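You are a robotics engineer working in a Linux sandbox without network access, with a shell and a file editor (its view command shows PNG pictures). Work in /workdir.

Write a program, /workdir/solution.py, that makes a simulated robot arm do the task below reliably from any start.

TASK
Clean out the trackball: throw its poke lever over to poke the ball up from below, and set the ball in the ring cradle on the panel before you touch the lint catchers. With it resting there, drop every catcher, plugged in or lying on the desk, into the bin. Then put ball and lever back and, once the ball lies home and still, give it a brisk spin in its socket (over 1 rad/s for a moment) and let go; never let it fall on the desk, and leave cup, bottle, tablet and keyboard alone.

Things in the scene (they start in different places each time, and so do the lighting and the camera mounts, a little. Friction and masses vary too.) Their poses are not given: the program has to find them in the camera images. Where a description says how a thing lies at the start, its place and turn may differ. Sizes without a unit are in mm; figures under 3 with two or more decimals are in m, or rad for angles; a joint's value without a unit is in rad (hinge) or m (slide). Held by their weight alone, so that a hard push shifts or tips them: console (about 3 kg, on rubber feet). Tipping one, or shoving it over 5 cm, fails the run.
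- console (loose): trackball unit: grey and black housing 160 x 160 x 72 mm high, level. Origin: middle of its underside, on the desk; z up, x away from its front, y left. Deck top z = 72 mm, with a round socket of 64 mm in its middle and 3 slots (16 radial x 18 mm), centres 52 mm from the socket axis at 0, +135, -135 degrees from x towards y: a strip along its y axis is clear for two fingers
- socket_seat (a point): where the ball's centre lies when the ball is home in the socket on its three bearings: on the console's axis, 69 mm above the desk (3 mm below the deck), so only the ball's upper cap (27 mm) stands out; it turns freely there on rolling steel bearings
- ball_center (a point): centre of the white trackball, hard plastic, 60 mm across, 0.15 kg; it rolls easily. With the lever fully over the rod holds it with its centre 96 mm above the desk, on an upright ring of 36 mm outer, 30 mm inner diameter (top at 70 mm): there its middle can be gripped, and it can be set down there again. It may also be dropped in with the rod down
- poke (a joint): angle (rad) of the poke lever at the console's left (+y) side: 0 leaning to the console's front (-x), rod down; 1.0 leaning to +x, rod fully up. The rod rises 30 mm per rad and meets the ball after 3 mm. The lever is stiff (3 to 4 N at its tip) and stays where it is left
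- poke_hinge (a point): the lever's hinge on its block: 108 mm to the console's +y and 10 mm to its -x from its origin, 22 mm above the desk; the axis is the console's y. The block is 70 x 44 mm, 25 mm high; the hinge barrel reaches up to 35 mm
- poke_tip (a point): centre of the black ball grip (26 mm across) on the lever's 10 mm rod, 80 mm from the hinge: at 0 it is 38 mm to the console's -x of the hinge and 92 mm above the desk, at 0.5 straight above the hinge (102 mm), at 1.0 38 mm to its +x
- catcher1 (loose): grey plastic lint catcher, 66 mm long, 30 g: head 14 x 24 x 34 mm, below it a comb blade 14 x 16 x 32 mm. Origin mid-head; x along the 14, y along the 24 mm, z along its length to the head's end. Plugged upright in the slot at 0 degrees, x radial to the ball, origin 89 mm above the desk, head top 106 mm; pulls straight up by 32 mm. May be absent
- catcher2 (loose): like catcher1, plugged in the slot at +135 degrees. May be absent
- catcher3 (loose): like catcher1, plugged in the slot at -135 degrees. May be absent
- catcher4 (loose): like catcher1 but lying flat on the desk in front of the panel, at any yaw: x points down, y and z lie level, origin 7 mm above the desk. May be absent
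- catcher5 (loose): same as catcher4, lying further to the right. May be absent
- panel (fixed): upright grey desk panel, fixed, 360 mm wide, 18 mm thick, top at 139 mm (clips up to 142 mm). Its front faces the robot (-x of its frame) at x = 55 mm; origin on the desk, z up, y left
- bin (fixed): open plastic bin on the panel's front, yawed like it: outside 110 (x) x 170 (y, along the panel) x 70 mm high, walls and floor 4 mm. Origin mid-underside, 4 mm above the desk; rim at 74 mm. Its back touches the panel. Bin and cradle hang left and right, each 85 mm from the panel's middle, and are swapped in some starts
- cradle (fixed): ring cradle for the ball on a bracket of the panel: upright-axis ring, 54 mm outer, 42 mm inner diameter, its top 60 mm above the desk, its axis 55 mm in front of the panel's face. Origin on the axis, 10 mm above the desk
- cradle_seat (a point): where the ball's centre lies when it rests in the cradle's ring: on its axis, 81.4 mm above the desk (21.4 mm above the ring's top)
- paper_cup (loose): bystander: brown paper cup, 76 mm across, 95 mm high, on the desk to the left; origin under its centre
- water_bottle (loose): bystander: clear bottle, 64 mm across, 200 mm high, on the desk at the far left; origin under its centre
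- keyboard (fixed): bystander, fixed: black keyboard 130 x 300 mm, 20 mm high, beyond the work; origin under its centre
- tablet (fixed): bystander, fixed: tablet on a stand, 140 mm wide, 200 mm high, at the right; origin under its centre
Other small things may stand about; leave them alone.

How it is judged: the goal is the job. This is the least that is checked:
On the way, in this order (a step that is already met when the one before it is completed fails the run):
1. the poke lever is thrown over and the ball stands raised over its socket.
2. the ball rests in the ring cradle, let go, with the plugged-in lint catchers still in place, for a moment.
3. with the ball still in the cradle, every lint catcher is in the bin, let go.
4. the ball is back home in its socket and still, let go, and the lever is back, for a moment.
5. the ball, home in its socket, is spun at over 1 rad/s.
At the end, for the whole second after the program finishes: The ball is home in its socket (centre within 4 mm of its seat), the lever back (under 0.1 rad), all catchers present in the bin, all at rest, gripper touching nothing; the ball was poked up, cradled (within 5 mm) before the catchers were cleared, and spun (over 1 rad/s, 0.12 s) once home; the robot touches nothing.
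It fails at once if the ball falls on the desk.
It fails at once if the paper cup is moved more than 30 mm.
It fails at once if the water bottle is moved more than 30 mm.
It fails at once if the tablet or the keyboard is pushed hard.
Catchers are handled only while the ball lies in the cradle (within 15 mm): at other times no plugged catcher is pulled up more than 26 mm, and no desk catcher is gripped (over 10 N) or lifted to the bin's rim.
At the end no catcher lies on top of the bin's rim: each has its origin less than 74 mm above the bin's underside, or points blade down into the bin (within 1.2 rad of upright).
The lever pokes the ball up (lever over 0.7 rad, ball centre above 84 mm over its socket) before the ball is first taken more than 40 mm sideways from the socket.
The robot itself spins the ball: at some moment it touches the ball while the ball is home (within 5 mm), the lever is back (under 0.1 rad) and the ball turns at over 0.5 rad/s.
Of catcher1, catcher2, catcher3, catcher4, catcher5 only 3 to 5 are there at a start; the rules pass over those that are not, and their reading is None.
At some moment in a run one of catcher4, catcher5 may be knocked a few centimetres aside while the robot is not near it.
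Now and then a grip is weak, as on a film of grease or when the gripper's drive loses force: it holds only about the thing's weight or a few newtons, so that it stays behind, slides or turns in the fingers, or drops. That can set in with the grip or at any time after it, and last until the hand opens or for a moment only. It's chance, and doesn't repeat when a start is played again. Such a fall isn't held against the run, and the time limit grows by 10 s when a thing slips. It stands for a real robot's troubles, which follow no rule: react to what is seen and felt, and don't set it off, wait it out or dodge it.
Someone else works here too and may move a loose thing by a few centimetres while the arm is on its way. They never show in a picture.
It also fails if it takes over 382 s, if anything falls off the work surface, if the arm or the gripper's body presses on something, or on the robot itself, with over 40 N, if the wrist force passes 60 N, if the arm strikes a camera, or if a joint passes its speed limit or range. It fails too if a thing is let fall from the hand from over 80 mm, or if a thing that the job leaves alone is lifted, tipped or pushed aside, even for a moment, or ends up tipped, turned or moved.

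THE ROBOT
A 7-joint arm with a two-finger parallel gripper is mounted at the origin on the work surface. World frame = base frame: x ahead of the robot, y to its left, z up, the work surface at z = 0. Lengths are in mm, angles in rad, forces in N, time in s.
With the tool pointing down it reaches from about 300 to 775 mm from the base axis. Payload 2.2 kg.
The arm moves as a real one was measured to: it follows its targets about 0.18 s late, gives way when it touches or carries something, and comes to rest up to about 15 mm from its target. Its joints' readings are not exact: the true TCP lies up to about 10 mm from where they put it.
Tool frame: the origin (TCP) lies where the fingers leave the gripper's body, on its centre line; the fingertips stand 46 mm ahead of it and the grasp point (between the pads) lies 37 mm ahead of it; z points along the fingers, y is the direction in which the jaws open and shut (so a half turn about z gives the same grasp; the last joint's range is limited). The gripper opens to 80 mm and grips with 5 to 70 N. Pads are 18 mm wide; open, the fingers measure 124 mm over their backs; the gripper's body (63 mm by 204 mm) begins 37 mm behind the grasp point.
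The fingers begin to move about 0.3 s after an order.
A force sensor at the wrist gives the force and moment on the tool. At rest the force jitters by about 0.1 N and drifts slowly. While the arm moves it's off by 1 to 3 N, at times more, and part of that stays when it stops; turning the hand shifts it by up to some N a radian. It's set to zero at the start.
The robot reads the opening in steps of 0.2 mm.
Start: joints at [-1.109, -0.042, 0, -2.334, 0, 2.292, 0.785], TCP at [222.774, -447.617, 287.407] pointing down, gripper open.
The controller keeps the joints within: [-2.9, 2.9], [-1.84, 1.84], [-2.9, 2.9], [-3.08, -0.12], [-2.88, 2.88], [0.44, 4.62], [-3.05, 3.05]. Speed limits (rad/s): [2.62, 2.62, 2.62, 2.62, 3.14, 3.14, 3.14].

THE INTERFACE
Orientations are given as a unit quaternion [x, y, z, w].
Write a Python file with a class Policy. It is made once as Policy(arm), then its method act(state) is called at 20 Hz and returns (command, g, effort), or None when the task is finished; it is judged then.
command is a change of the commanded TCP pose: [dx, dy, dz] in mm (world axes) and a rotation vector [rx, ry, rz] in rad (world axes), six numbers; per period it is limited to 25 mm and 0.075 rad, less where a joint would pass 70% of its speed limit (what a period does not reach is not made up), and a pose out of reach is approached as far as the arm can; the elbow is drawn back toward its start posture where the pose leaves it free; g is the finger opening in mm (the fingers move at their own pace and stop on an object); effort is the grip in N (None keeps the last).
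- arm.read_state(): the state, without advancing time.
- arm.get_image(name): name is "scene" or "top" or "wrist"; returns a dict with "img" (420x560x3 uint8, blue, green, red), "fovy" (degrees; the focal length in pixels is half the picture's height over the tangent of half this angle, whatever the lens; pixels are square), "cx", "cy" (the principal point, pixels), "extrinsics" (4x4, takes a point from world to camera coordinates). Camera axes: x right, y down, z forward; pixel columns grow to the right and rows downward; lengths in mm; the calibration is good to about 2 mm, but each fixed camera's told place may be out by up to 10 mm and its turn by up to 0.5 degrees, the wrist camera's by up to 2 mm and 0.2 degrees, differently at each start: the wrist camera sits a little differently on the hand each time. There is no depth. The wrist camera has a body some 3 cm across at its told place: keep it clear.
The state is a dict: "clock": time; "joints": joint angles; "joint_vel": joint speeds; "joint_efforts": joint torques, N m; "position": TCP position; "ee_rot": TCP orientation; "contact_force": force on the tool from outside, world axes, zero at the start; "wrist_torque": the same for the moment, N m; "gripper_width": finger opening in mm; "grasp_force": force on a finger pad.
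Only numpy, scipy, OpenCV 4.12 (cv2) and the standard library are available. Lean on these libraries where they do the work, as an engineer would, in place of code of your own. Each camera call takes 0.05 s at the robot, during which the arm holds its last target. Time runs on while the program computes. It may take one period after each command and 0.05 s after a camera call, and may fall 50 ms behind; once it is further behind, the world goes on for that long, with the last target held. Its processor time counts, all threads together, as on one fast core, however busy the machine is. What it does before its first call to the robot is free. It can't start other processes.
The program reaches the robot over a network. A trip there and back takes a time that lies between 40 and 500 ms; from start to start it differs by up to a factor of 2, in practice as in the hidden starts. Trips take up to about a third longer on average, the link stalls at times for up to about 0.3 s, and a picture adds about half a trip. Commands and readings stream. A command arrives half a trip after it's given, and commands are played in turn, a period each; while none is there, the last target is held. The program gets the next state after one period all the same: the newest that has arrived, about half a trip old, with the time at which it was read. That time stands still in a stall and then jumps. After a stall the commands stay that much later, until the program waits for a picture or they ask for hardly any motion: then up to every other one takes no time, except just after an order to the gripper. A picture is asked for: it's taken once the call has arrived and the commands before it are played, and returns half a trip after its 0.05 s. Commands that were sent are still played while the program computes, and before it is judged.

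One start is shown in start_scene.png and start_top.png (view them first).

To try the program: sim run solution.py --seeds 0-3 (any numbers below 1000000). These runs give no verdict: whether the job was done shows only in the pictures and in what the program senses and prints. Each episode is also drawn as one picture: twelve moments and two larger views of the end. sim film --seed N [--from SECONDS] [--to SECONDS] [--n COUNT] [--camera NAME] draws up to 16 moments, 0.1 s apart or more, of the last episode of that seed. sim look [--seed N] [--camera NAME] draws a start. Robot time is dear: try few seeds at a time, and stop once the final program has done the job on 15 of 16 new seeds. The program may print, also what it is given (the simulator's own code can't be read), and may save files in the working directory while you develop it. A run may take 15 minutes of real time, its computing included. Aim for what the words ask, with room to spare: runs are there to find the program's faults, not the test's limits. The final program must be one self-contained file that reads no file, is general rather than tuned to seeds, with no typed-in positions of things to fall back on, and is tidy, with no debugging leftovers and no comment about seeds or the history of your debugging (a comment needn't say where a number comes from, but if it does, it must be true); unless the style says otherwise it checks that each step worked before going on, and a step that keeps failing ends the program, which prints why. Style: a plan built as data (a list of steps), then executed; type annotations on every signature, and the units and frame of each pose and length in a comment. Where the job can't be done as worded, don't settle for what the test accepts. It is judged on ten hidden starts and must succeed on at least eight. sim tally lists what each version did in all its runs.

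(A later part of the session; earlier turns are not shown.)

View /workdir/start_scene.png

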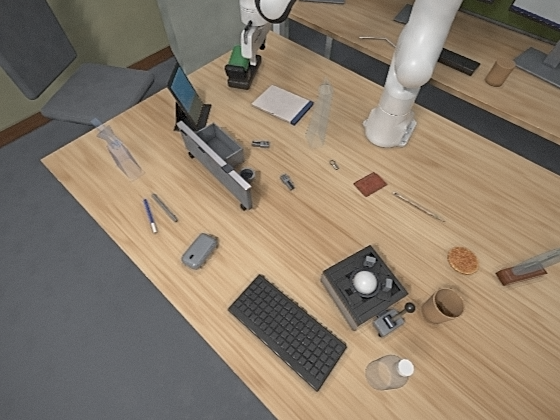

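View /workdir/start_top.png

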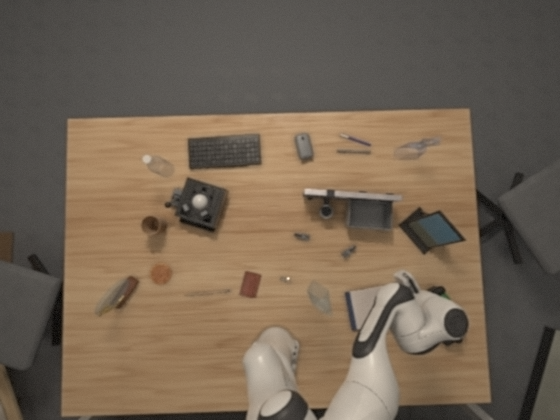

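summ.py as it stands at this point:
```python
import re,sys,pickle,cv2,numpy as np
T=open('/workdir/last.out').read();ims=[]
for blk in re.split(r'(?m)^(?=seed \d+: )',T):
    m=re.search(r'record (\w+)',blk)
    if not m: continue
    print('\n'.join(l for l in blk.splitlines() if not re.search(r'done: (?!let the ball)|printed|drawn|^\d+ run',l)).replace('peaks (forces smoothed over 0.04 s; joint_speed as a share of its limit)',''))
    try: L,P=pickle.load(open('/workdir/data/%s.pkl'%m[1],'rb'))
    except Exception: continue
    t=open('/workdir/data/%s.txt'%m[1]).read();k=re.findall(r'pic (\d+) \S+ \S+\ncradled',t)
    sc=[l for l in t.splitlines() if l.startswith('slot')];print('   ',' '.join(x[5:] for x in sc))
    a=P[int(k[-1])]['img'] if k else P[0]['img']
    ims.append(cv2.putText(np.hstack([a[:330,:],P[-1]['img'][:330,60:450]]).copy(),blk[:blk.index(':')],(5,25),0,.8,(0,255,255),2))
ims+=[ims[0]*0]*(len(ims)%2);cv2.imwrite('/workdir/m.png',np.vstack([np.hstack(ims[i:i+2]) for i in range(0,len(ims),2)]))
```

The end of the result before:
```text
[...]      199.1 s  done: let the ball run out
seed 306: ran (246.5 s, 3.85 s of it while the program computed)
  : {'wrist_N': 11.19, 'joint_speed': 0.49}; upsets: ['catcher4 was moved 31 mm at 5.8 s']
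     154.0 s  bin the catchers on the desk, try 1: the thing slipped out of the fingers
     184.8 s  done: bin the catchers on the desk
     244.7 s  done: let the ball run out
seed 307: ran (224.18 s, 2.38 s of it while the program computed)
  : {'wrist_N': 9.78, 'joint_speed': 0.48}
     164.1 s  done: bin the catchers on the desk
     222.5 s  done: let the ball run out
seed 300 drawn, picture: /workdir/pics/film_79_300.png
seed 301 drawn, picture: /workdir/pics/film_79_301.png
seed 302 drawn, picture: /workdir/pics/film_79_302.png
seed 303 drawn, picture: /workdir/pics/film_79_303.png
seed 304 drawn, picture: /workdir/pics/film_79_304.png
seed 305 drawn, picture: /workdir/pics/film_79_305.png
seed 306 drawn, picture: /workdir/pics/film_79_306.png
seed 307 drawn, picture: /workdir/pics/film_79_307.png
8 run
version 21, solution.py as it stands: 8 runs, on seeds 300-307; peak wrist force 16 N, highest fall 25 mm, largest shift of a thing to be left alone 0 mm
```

```bash
cd /workdir && cat > ver.py <<'E'
import re,sys,subprocess,cv2,numpy as np
T=open(sys.argv[1]).read();rows=[]
def film(s,t,cam):
    o=subprocess.run(f'sim film --seed {s} --from {t} --to {t+0.1} --n 1 --camera {cam}',shell=True,capture_output=True,text=True).stdout
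    return cv2.imread(re.search(r'/\S+png',o)[0])
for blk in re.split(r'(?m)^(?=seed \d+: )',T):
    m=re.match(r'seed (\d+): ',blk);d=re.search(r'([\d.]+) s  done: bin the catchers on',blk)
    if not m or not d: continue
    s=m[1];f=cv2.imread(re.search(rf'seed {s} drawn, picture: (\S+)',T)[1])
    w=film(s,float(d[1])+3.0,'wrist');nz=np.where(w.max((0,2))>0)[0];w=w[:,:nz[-1]+1]
    w=cv2.resize(w,(400,300));top=cv2.resize(f[810:1040,730:1080],(456,300));end=cv2.resize(f[690:990,100:460],(240,200));end=np.vstack([end,cv2.resize(f[20:140,70:230],(240,180))[:100]*0])
    rows.append(cv2.putText(np.hstack([w,top,end]),s,(870,260),0,1.2,(0,255,255),2))
rows+=[rows[0]*0]*(len(rows)%2)
cv2.imwrite('m.png',np.vstack([np.hstack(rows[i:i+2]) for i in range(0,len(rows),2)]))
E
python3 ver.py f2.out; sim film --seed 304 --from 132 --to 143 --n 12 --camera wrist;  sim film --seed 306 --from 149 --to 157 --n 12 --camera wrist
```

View /workdir/m.png

```text
picture: /workdir/pics/part_14_304.png
picture: /workdir/pics/part_15_306.png
```

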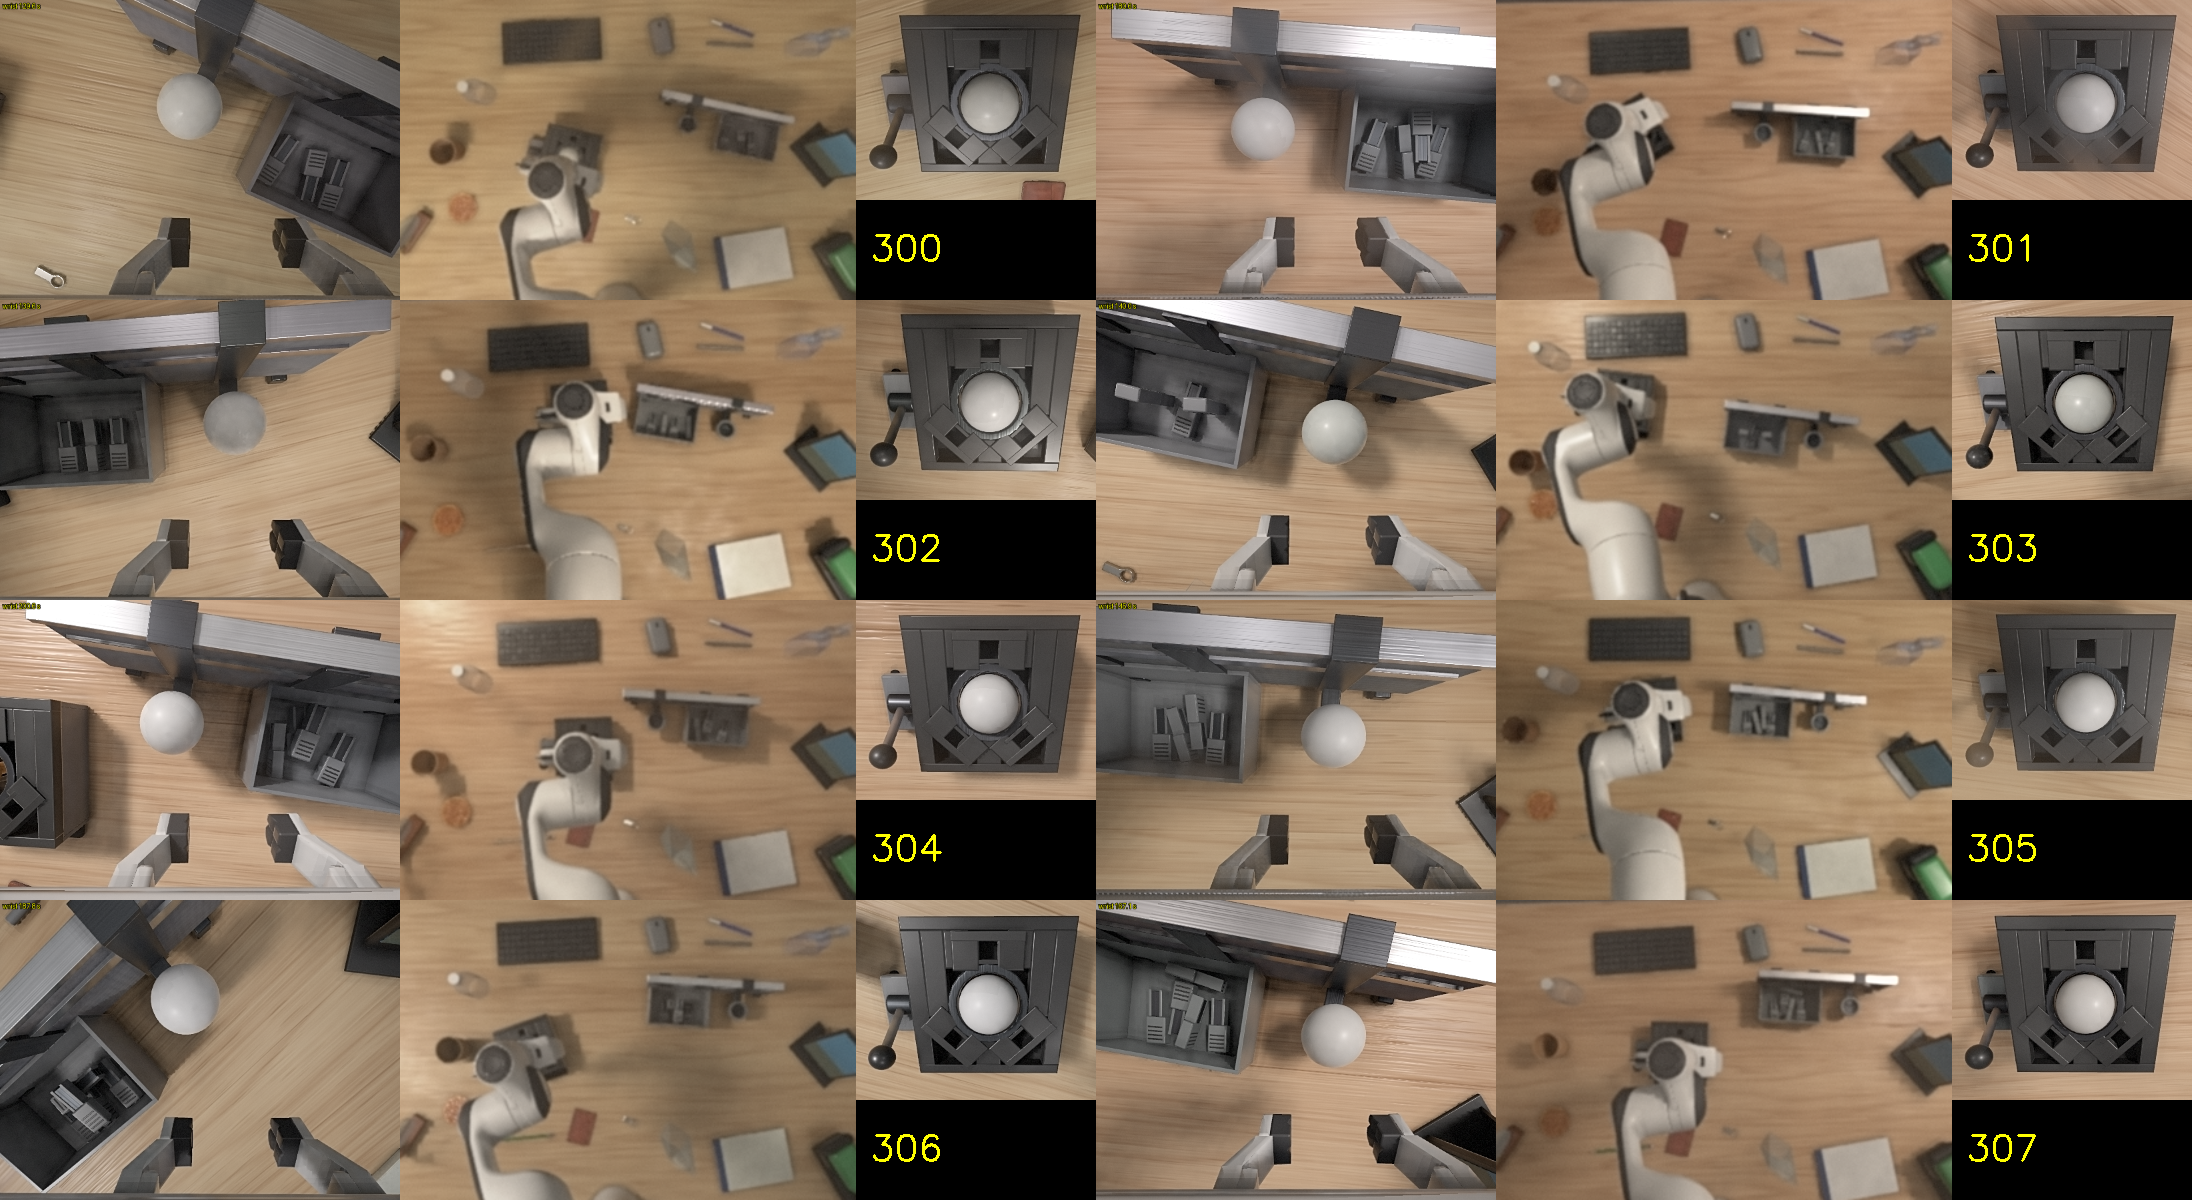

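View /workdir/pics/part_14_304.png

View /workdir/pics/part_15_306.png

```bash
cd /workdir && sim run solution.py --seeds 308-315 > f3.out; grep -vE "done: (find|poke|set|bin the pl|put|spin)|printed|drawn" f3.out | sed 's/peaks (.*limit)//'; sim tally | tail -1; python3 ver.py f3.out
```

View /workdir/m.png

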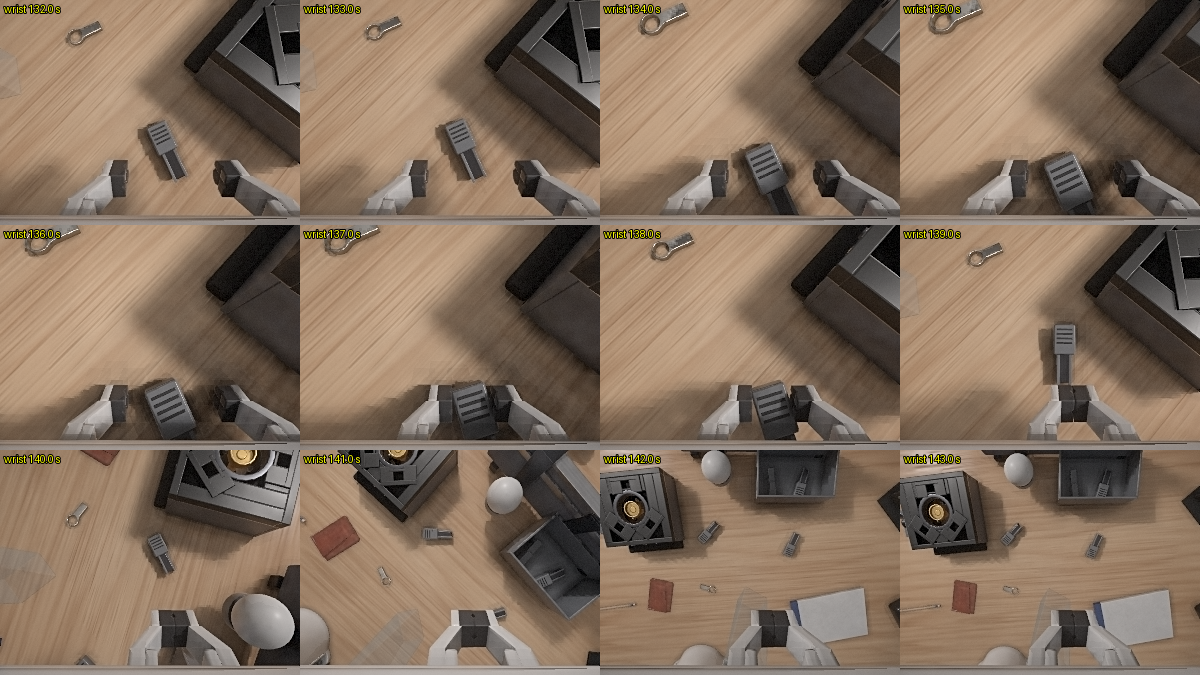

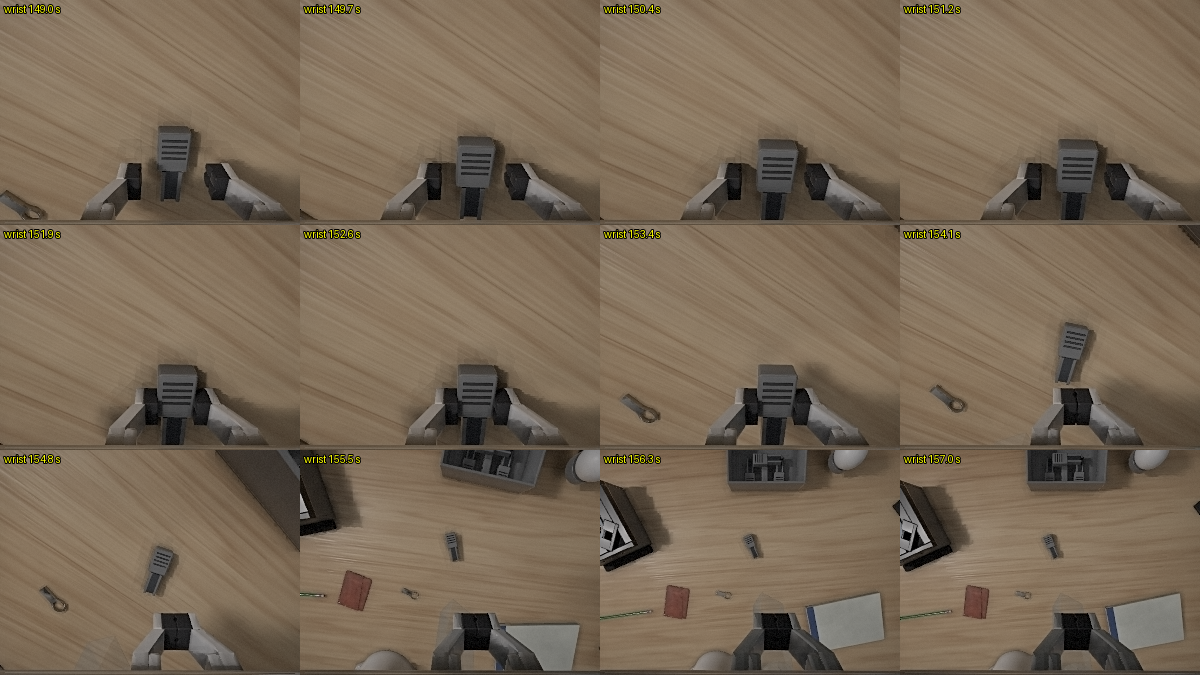

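```text
seed 308: ran (182.96 s, 1.78 s of it while the program computed)
  : {'wrist_N': 10.91, 'joint_speed': 0.56}; upsets: ['catcher5 was moved 21 mm at 5.6 s', 'catcher5 knocked at 15.2 s']
     124.4 s  done: bin the catchers on the desk
     181.2 s  done: let the ball run out
seed 309: ran (204.9 s, 2.81 s of it while the program computed)
  : {'wrist_N': 11.85, 'joint_speed': 0.53}; upsets: ['catcher4 knocked at 41.2 s']
     149.6 s  done: bin the catchers on the desk
     203.3 s  done: let the ball run out
seed 310: ran (199.68 s, 2.46 s of it while the program computed)
  : {'wrist_N': 10.41, 'joint_speed': 0.53}
     141.8 s  done: bin the catchers on the desk
     198.1 s  done: let the ball run out
seed 311: ran (204.59 s, 2.69 s of it while the program computed)
  : {'wrist_N': 16.9, 'joint_speed': 0.56}; upsets: ['catcher4 knocked at 37.4 s']
      33.7 s  set the ball in the cradle, try 1: the fingers closed to 60 mm with 3 N
     148.3 s  done: bin the catchers on the desk
     203.0 s  done: let the ball run out
seed 312: ran (229.97 s, 4.49 s of it while the program computed)
  : {'wrist_N': 9.69, 'joint_speed': 0.51}; upsets: ['catcher4 was moved 31 mm at 7.9 s', 'catcher4 knocked at 22.1 s']
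     167.2 s  done: bin the catchers on the desk
     228.2 s  done: let the ball run out
seed 313: ran (230.62 s, 2.5 s of it while the program computed)
  : {'wrist_N': 12.69, 'joint_speed': 0.53}; upsets: ['catcher4 was moved 16 mm at 6.1 s', 'catcher5 knocked at 56.3 s']
     171.5 s  done: bin the catchers on the desk
     228.9 s  done: let the ball run out
seed 314: ran (183.11 s, 0.81 s of it while the program computed)
  : {'wrist_N': 10.09, 'joint_speed': 0.45}
     124.5 s  done: bin the catchers on the desk
     181.3 s  done: let the ball run out
seed 315: ran (170.86 s, 0.93 s of it while the program computed)
  : {'wrist_N': 8.68, 'joint_speed': 0.54}; upsets: ['catcher5 knocked at 10.8 s']
     115.0 s  done: bin the catchers on the desk
     169.1 s  done: let the ball run out
8 run
version 21, solution.py as it stands: 16 runs, on seeds 300-315; peak wrist force 17 N, highest fall 32 mm, largest shift of a thing to be left alone 0 mm
```

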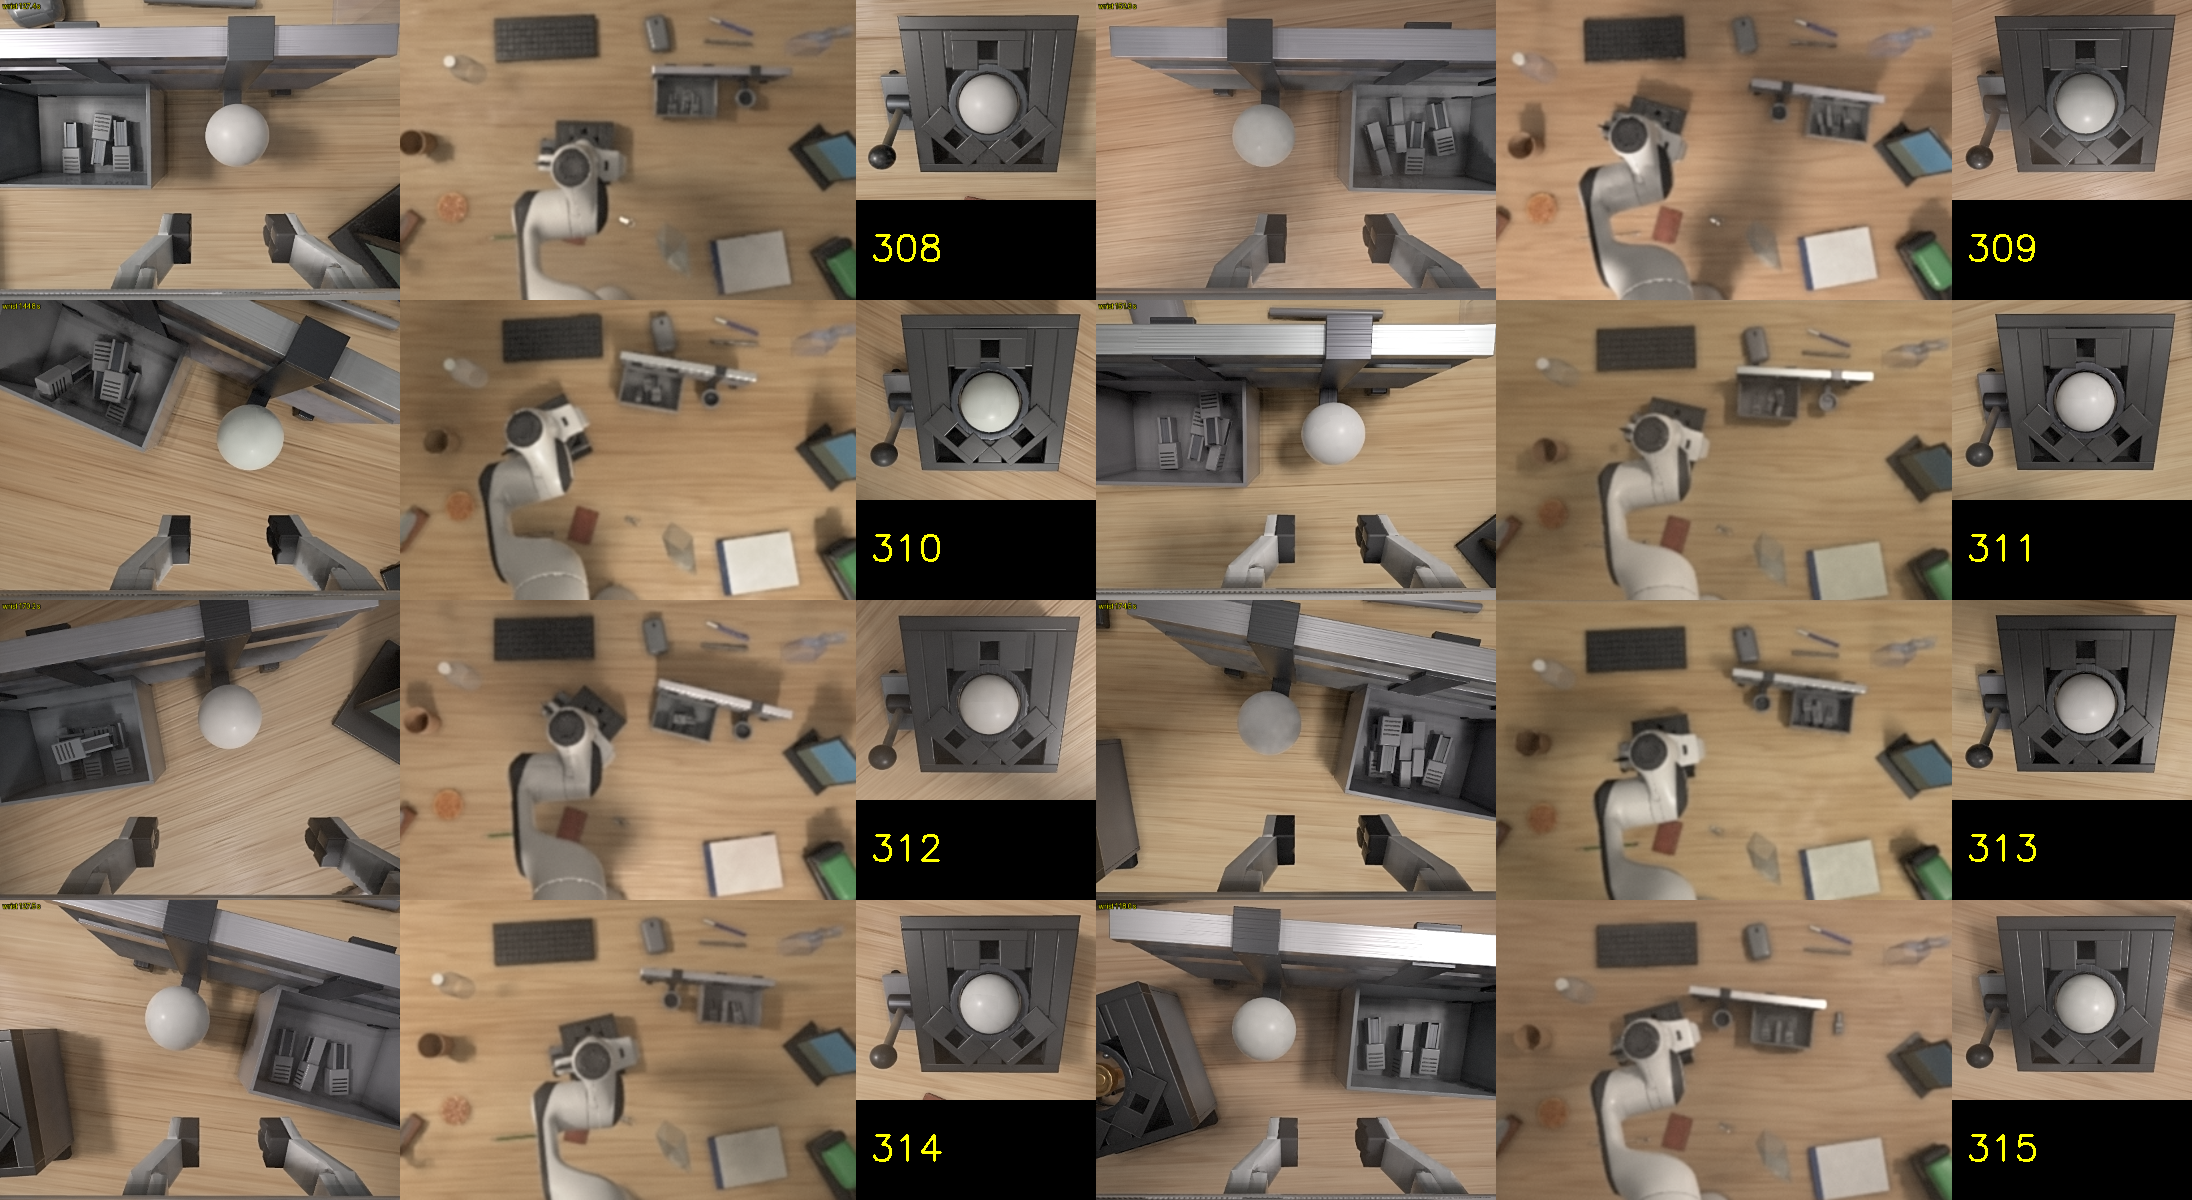

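```bash
cd /workdir && sim film --seed 315 --from 100 --to 116 --n 16 --camera wrist; python3 - <<'E'
import glob,cv2,numpy as np,re
fs=sorted(f for f in glob.glob('/workdir/pics/film_*') if re.search(r'film_(48|52|60|61|69|71)_',f) or re.search(r'_(10[0-7])\.png',f))
fs.append(glob.glob('/workdir/pics/film_*_315.png')[0]);print(len(fs))
I=[cv2.putText(cv2.imread(f)[850:1020,800:1100].copy(),f.split('film_')[1][:-4],(3,15),0,.5,(0,255,255),1) for f in fs];I+=[I[0]*0]*(-len(I)%5)
cv2.imwrite('/workdir/m.png',cv2.resize(np.vstack([np.hstack(I[i:i+5]) for i in range(0,len(I),5)]),None,fx=1.3,fy=1.3))
E
ls -t pics | head -1
```

View /workdir/m.png

```text
picture: /workdir/pics/part_24_315.png
29
part_24_315.png
```

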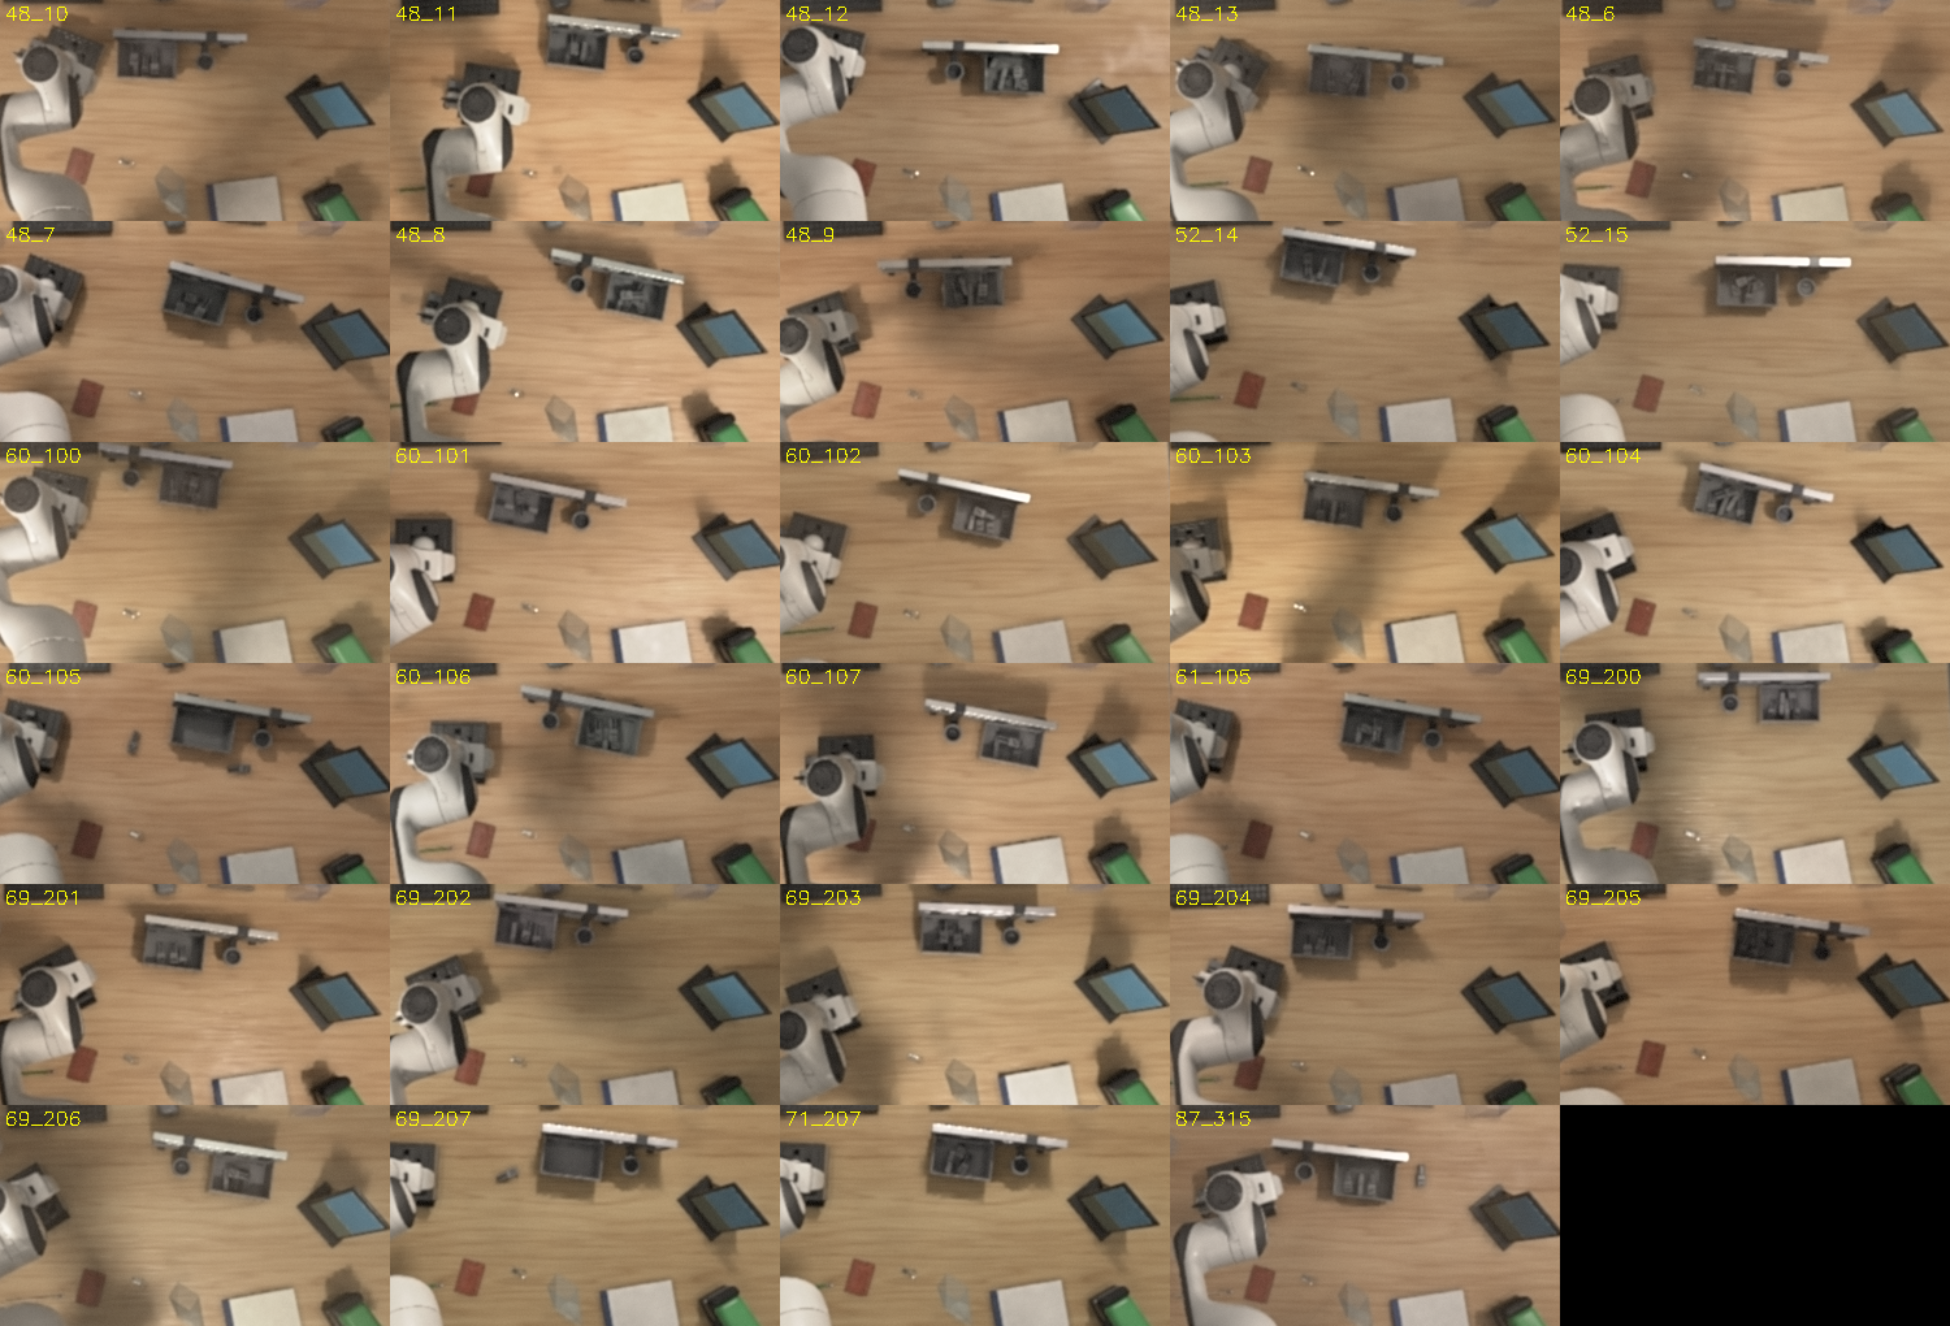

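View /workdir/pics/part_24_315.png

```bash
cd /workdir && grep -nE "DBG|SHOW|seed|open\(|TODO" solution.py; wc -l solution.py; sim tally | tail -7; grep -c "upsets" f2.out f3.out
```

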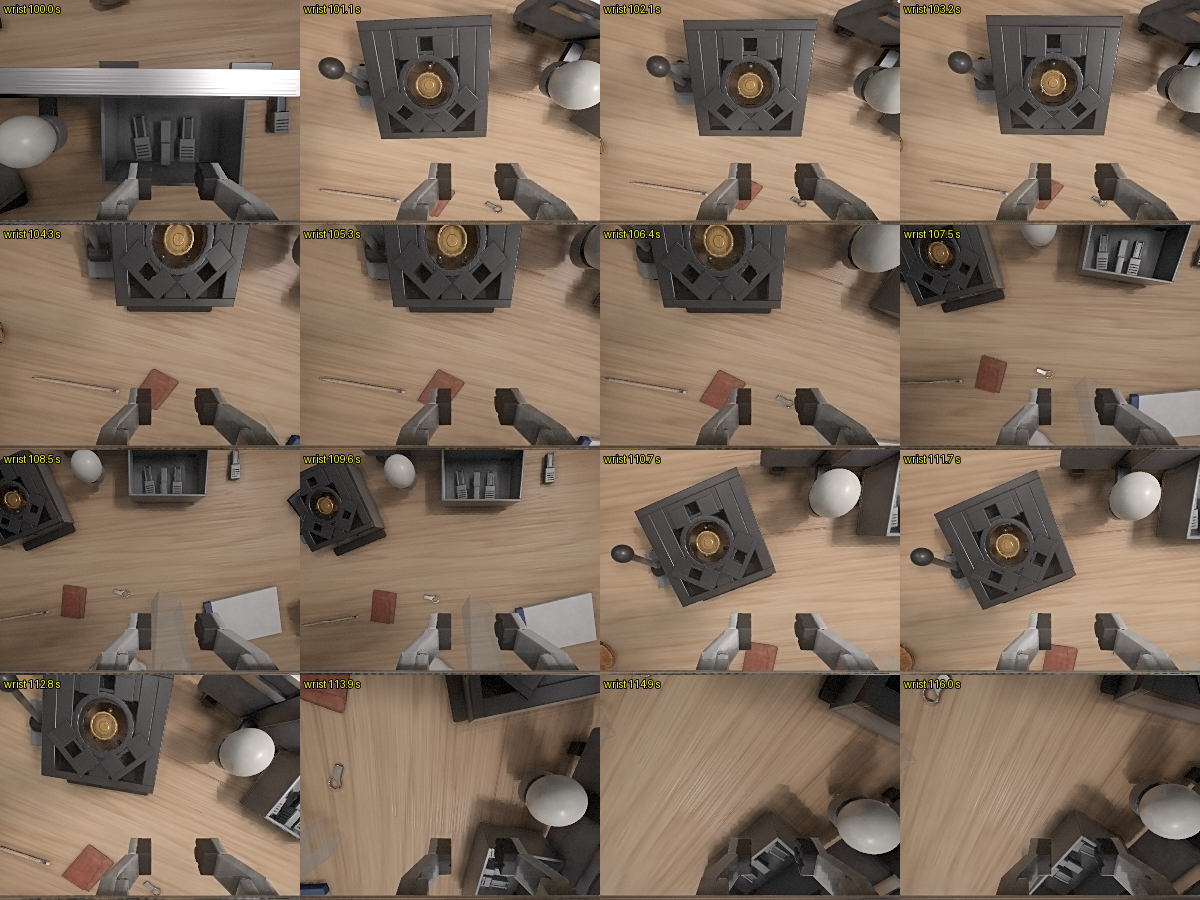

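```text
1713 solution.py
version 15, exp.py: 2 runs, on seeds 14-15; peak wrist force 11 N, highest fall 21 mm, largest shift of a thing to be left alone 0 mm
version 16, /workdir/dev.py: 8 runs, on seeds 100-107; peak wrist force 14 N, highest fall 38 mm, largest shift of a thing to be left alone 0 mm
version 17, /workdir/dev.py: 1 runs, on seeds 105; peak wrist force 13 N, highest fall 17 mm, largest shift of a thing to be left alone 0 mm
version 18, solution.py: 8 runs, on seeds 200-207; peak wrist force 20 N, highest fall 45 mm, largest shift of a thing to be left alone 0 mm
version 19, /workdir/dev.py: 1 runs, on seeds 207; peak wrist force 2 N, highest fall 0 mm, largest shift of a thing to be left alone 0 mm
version 20, solution.py: 1 runs, on seeds 207; peak wrist force 13 N, highest fall 20 mm, largest shift of a thing to be left alone 0 mm
version 21, solution.py as it stands: 16 runs, on seeds 300-315; peak wrist force 17 N, highest fall 32 mm, largest shift of a thing to be left alone 0 mm
f2.out:6
f3.out:6
```

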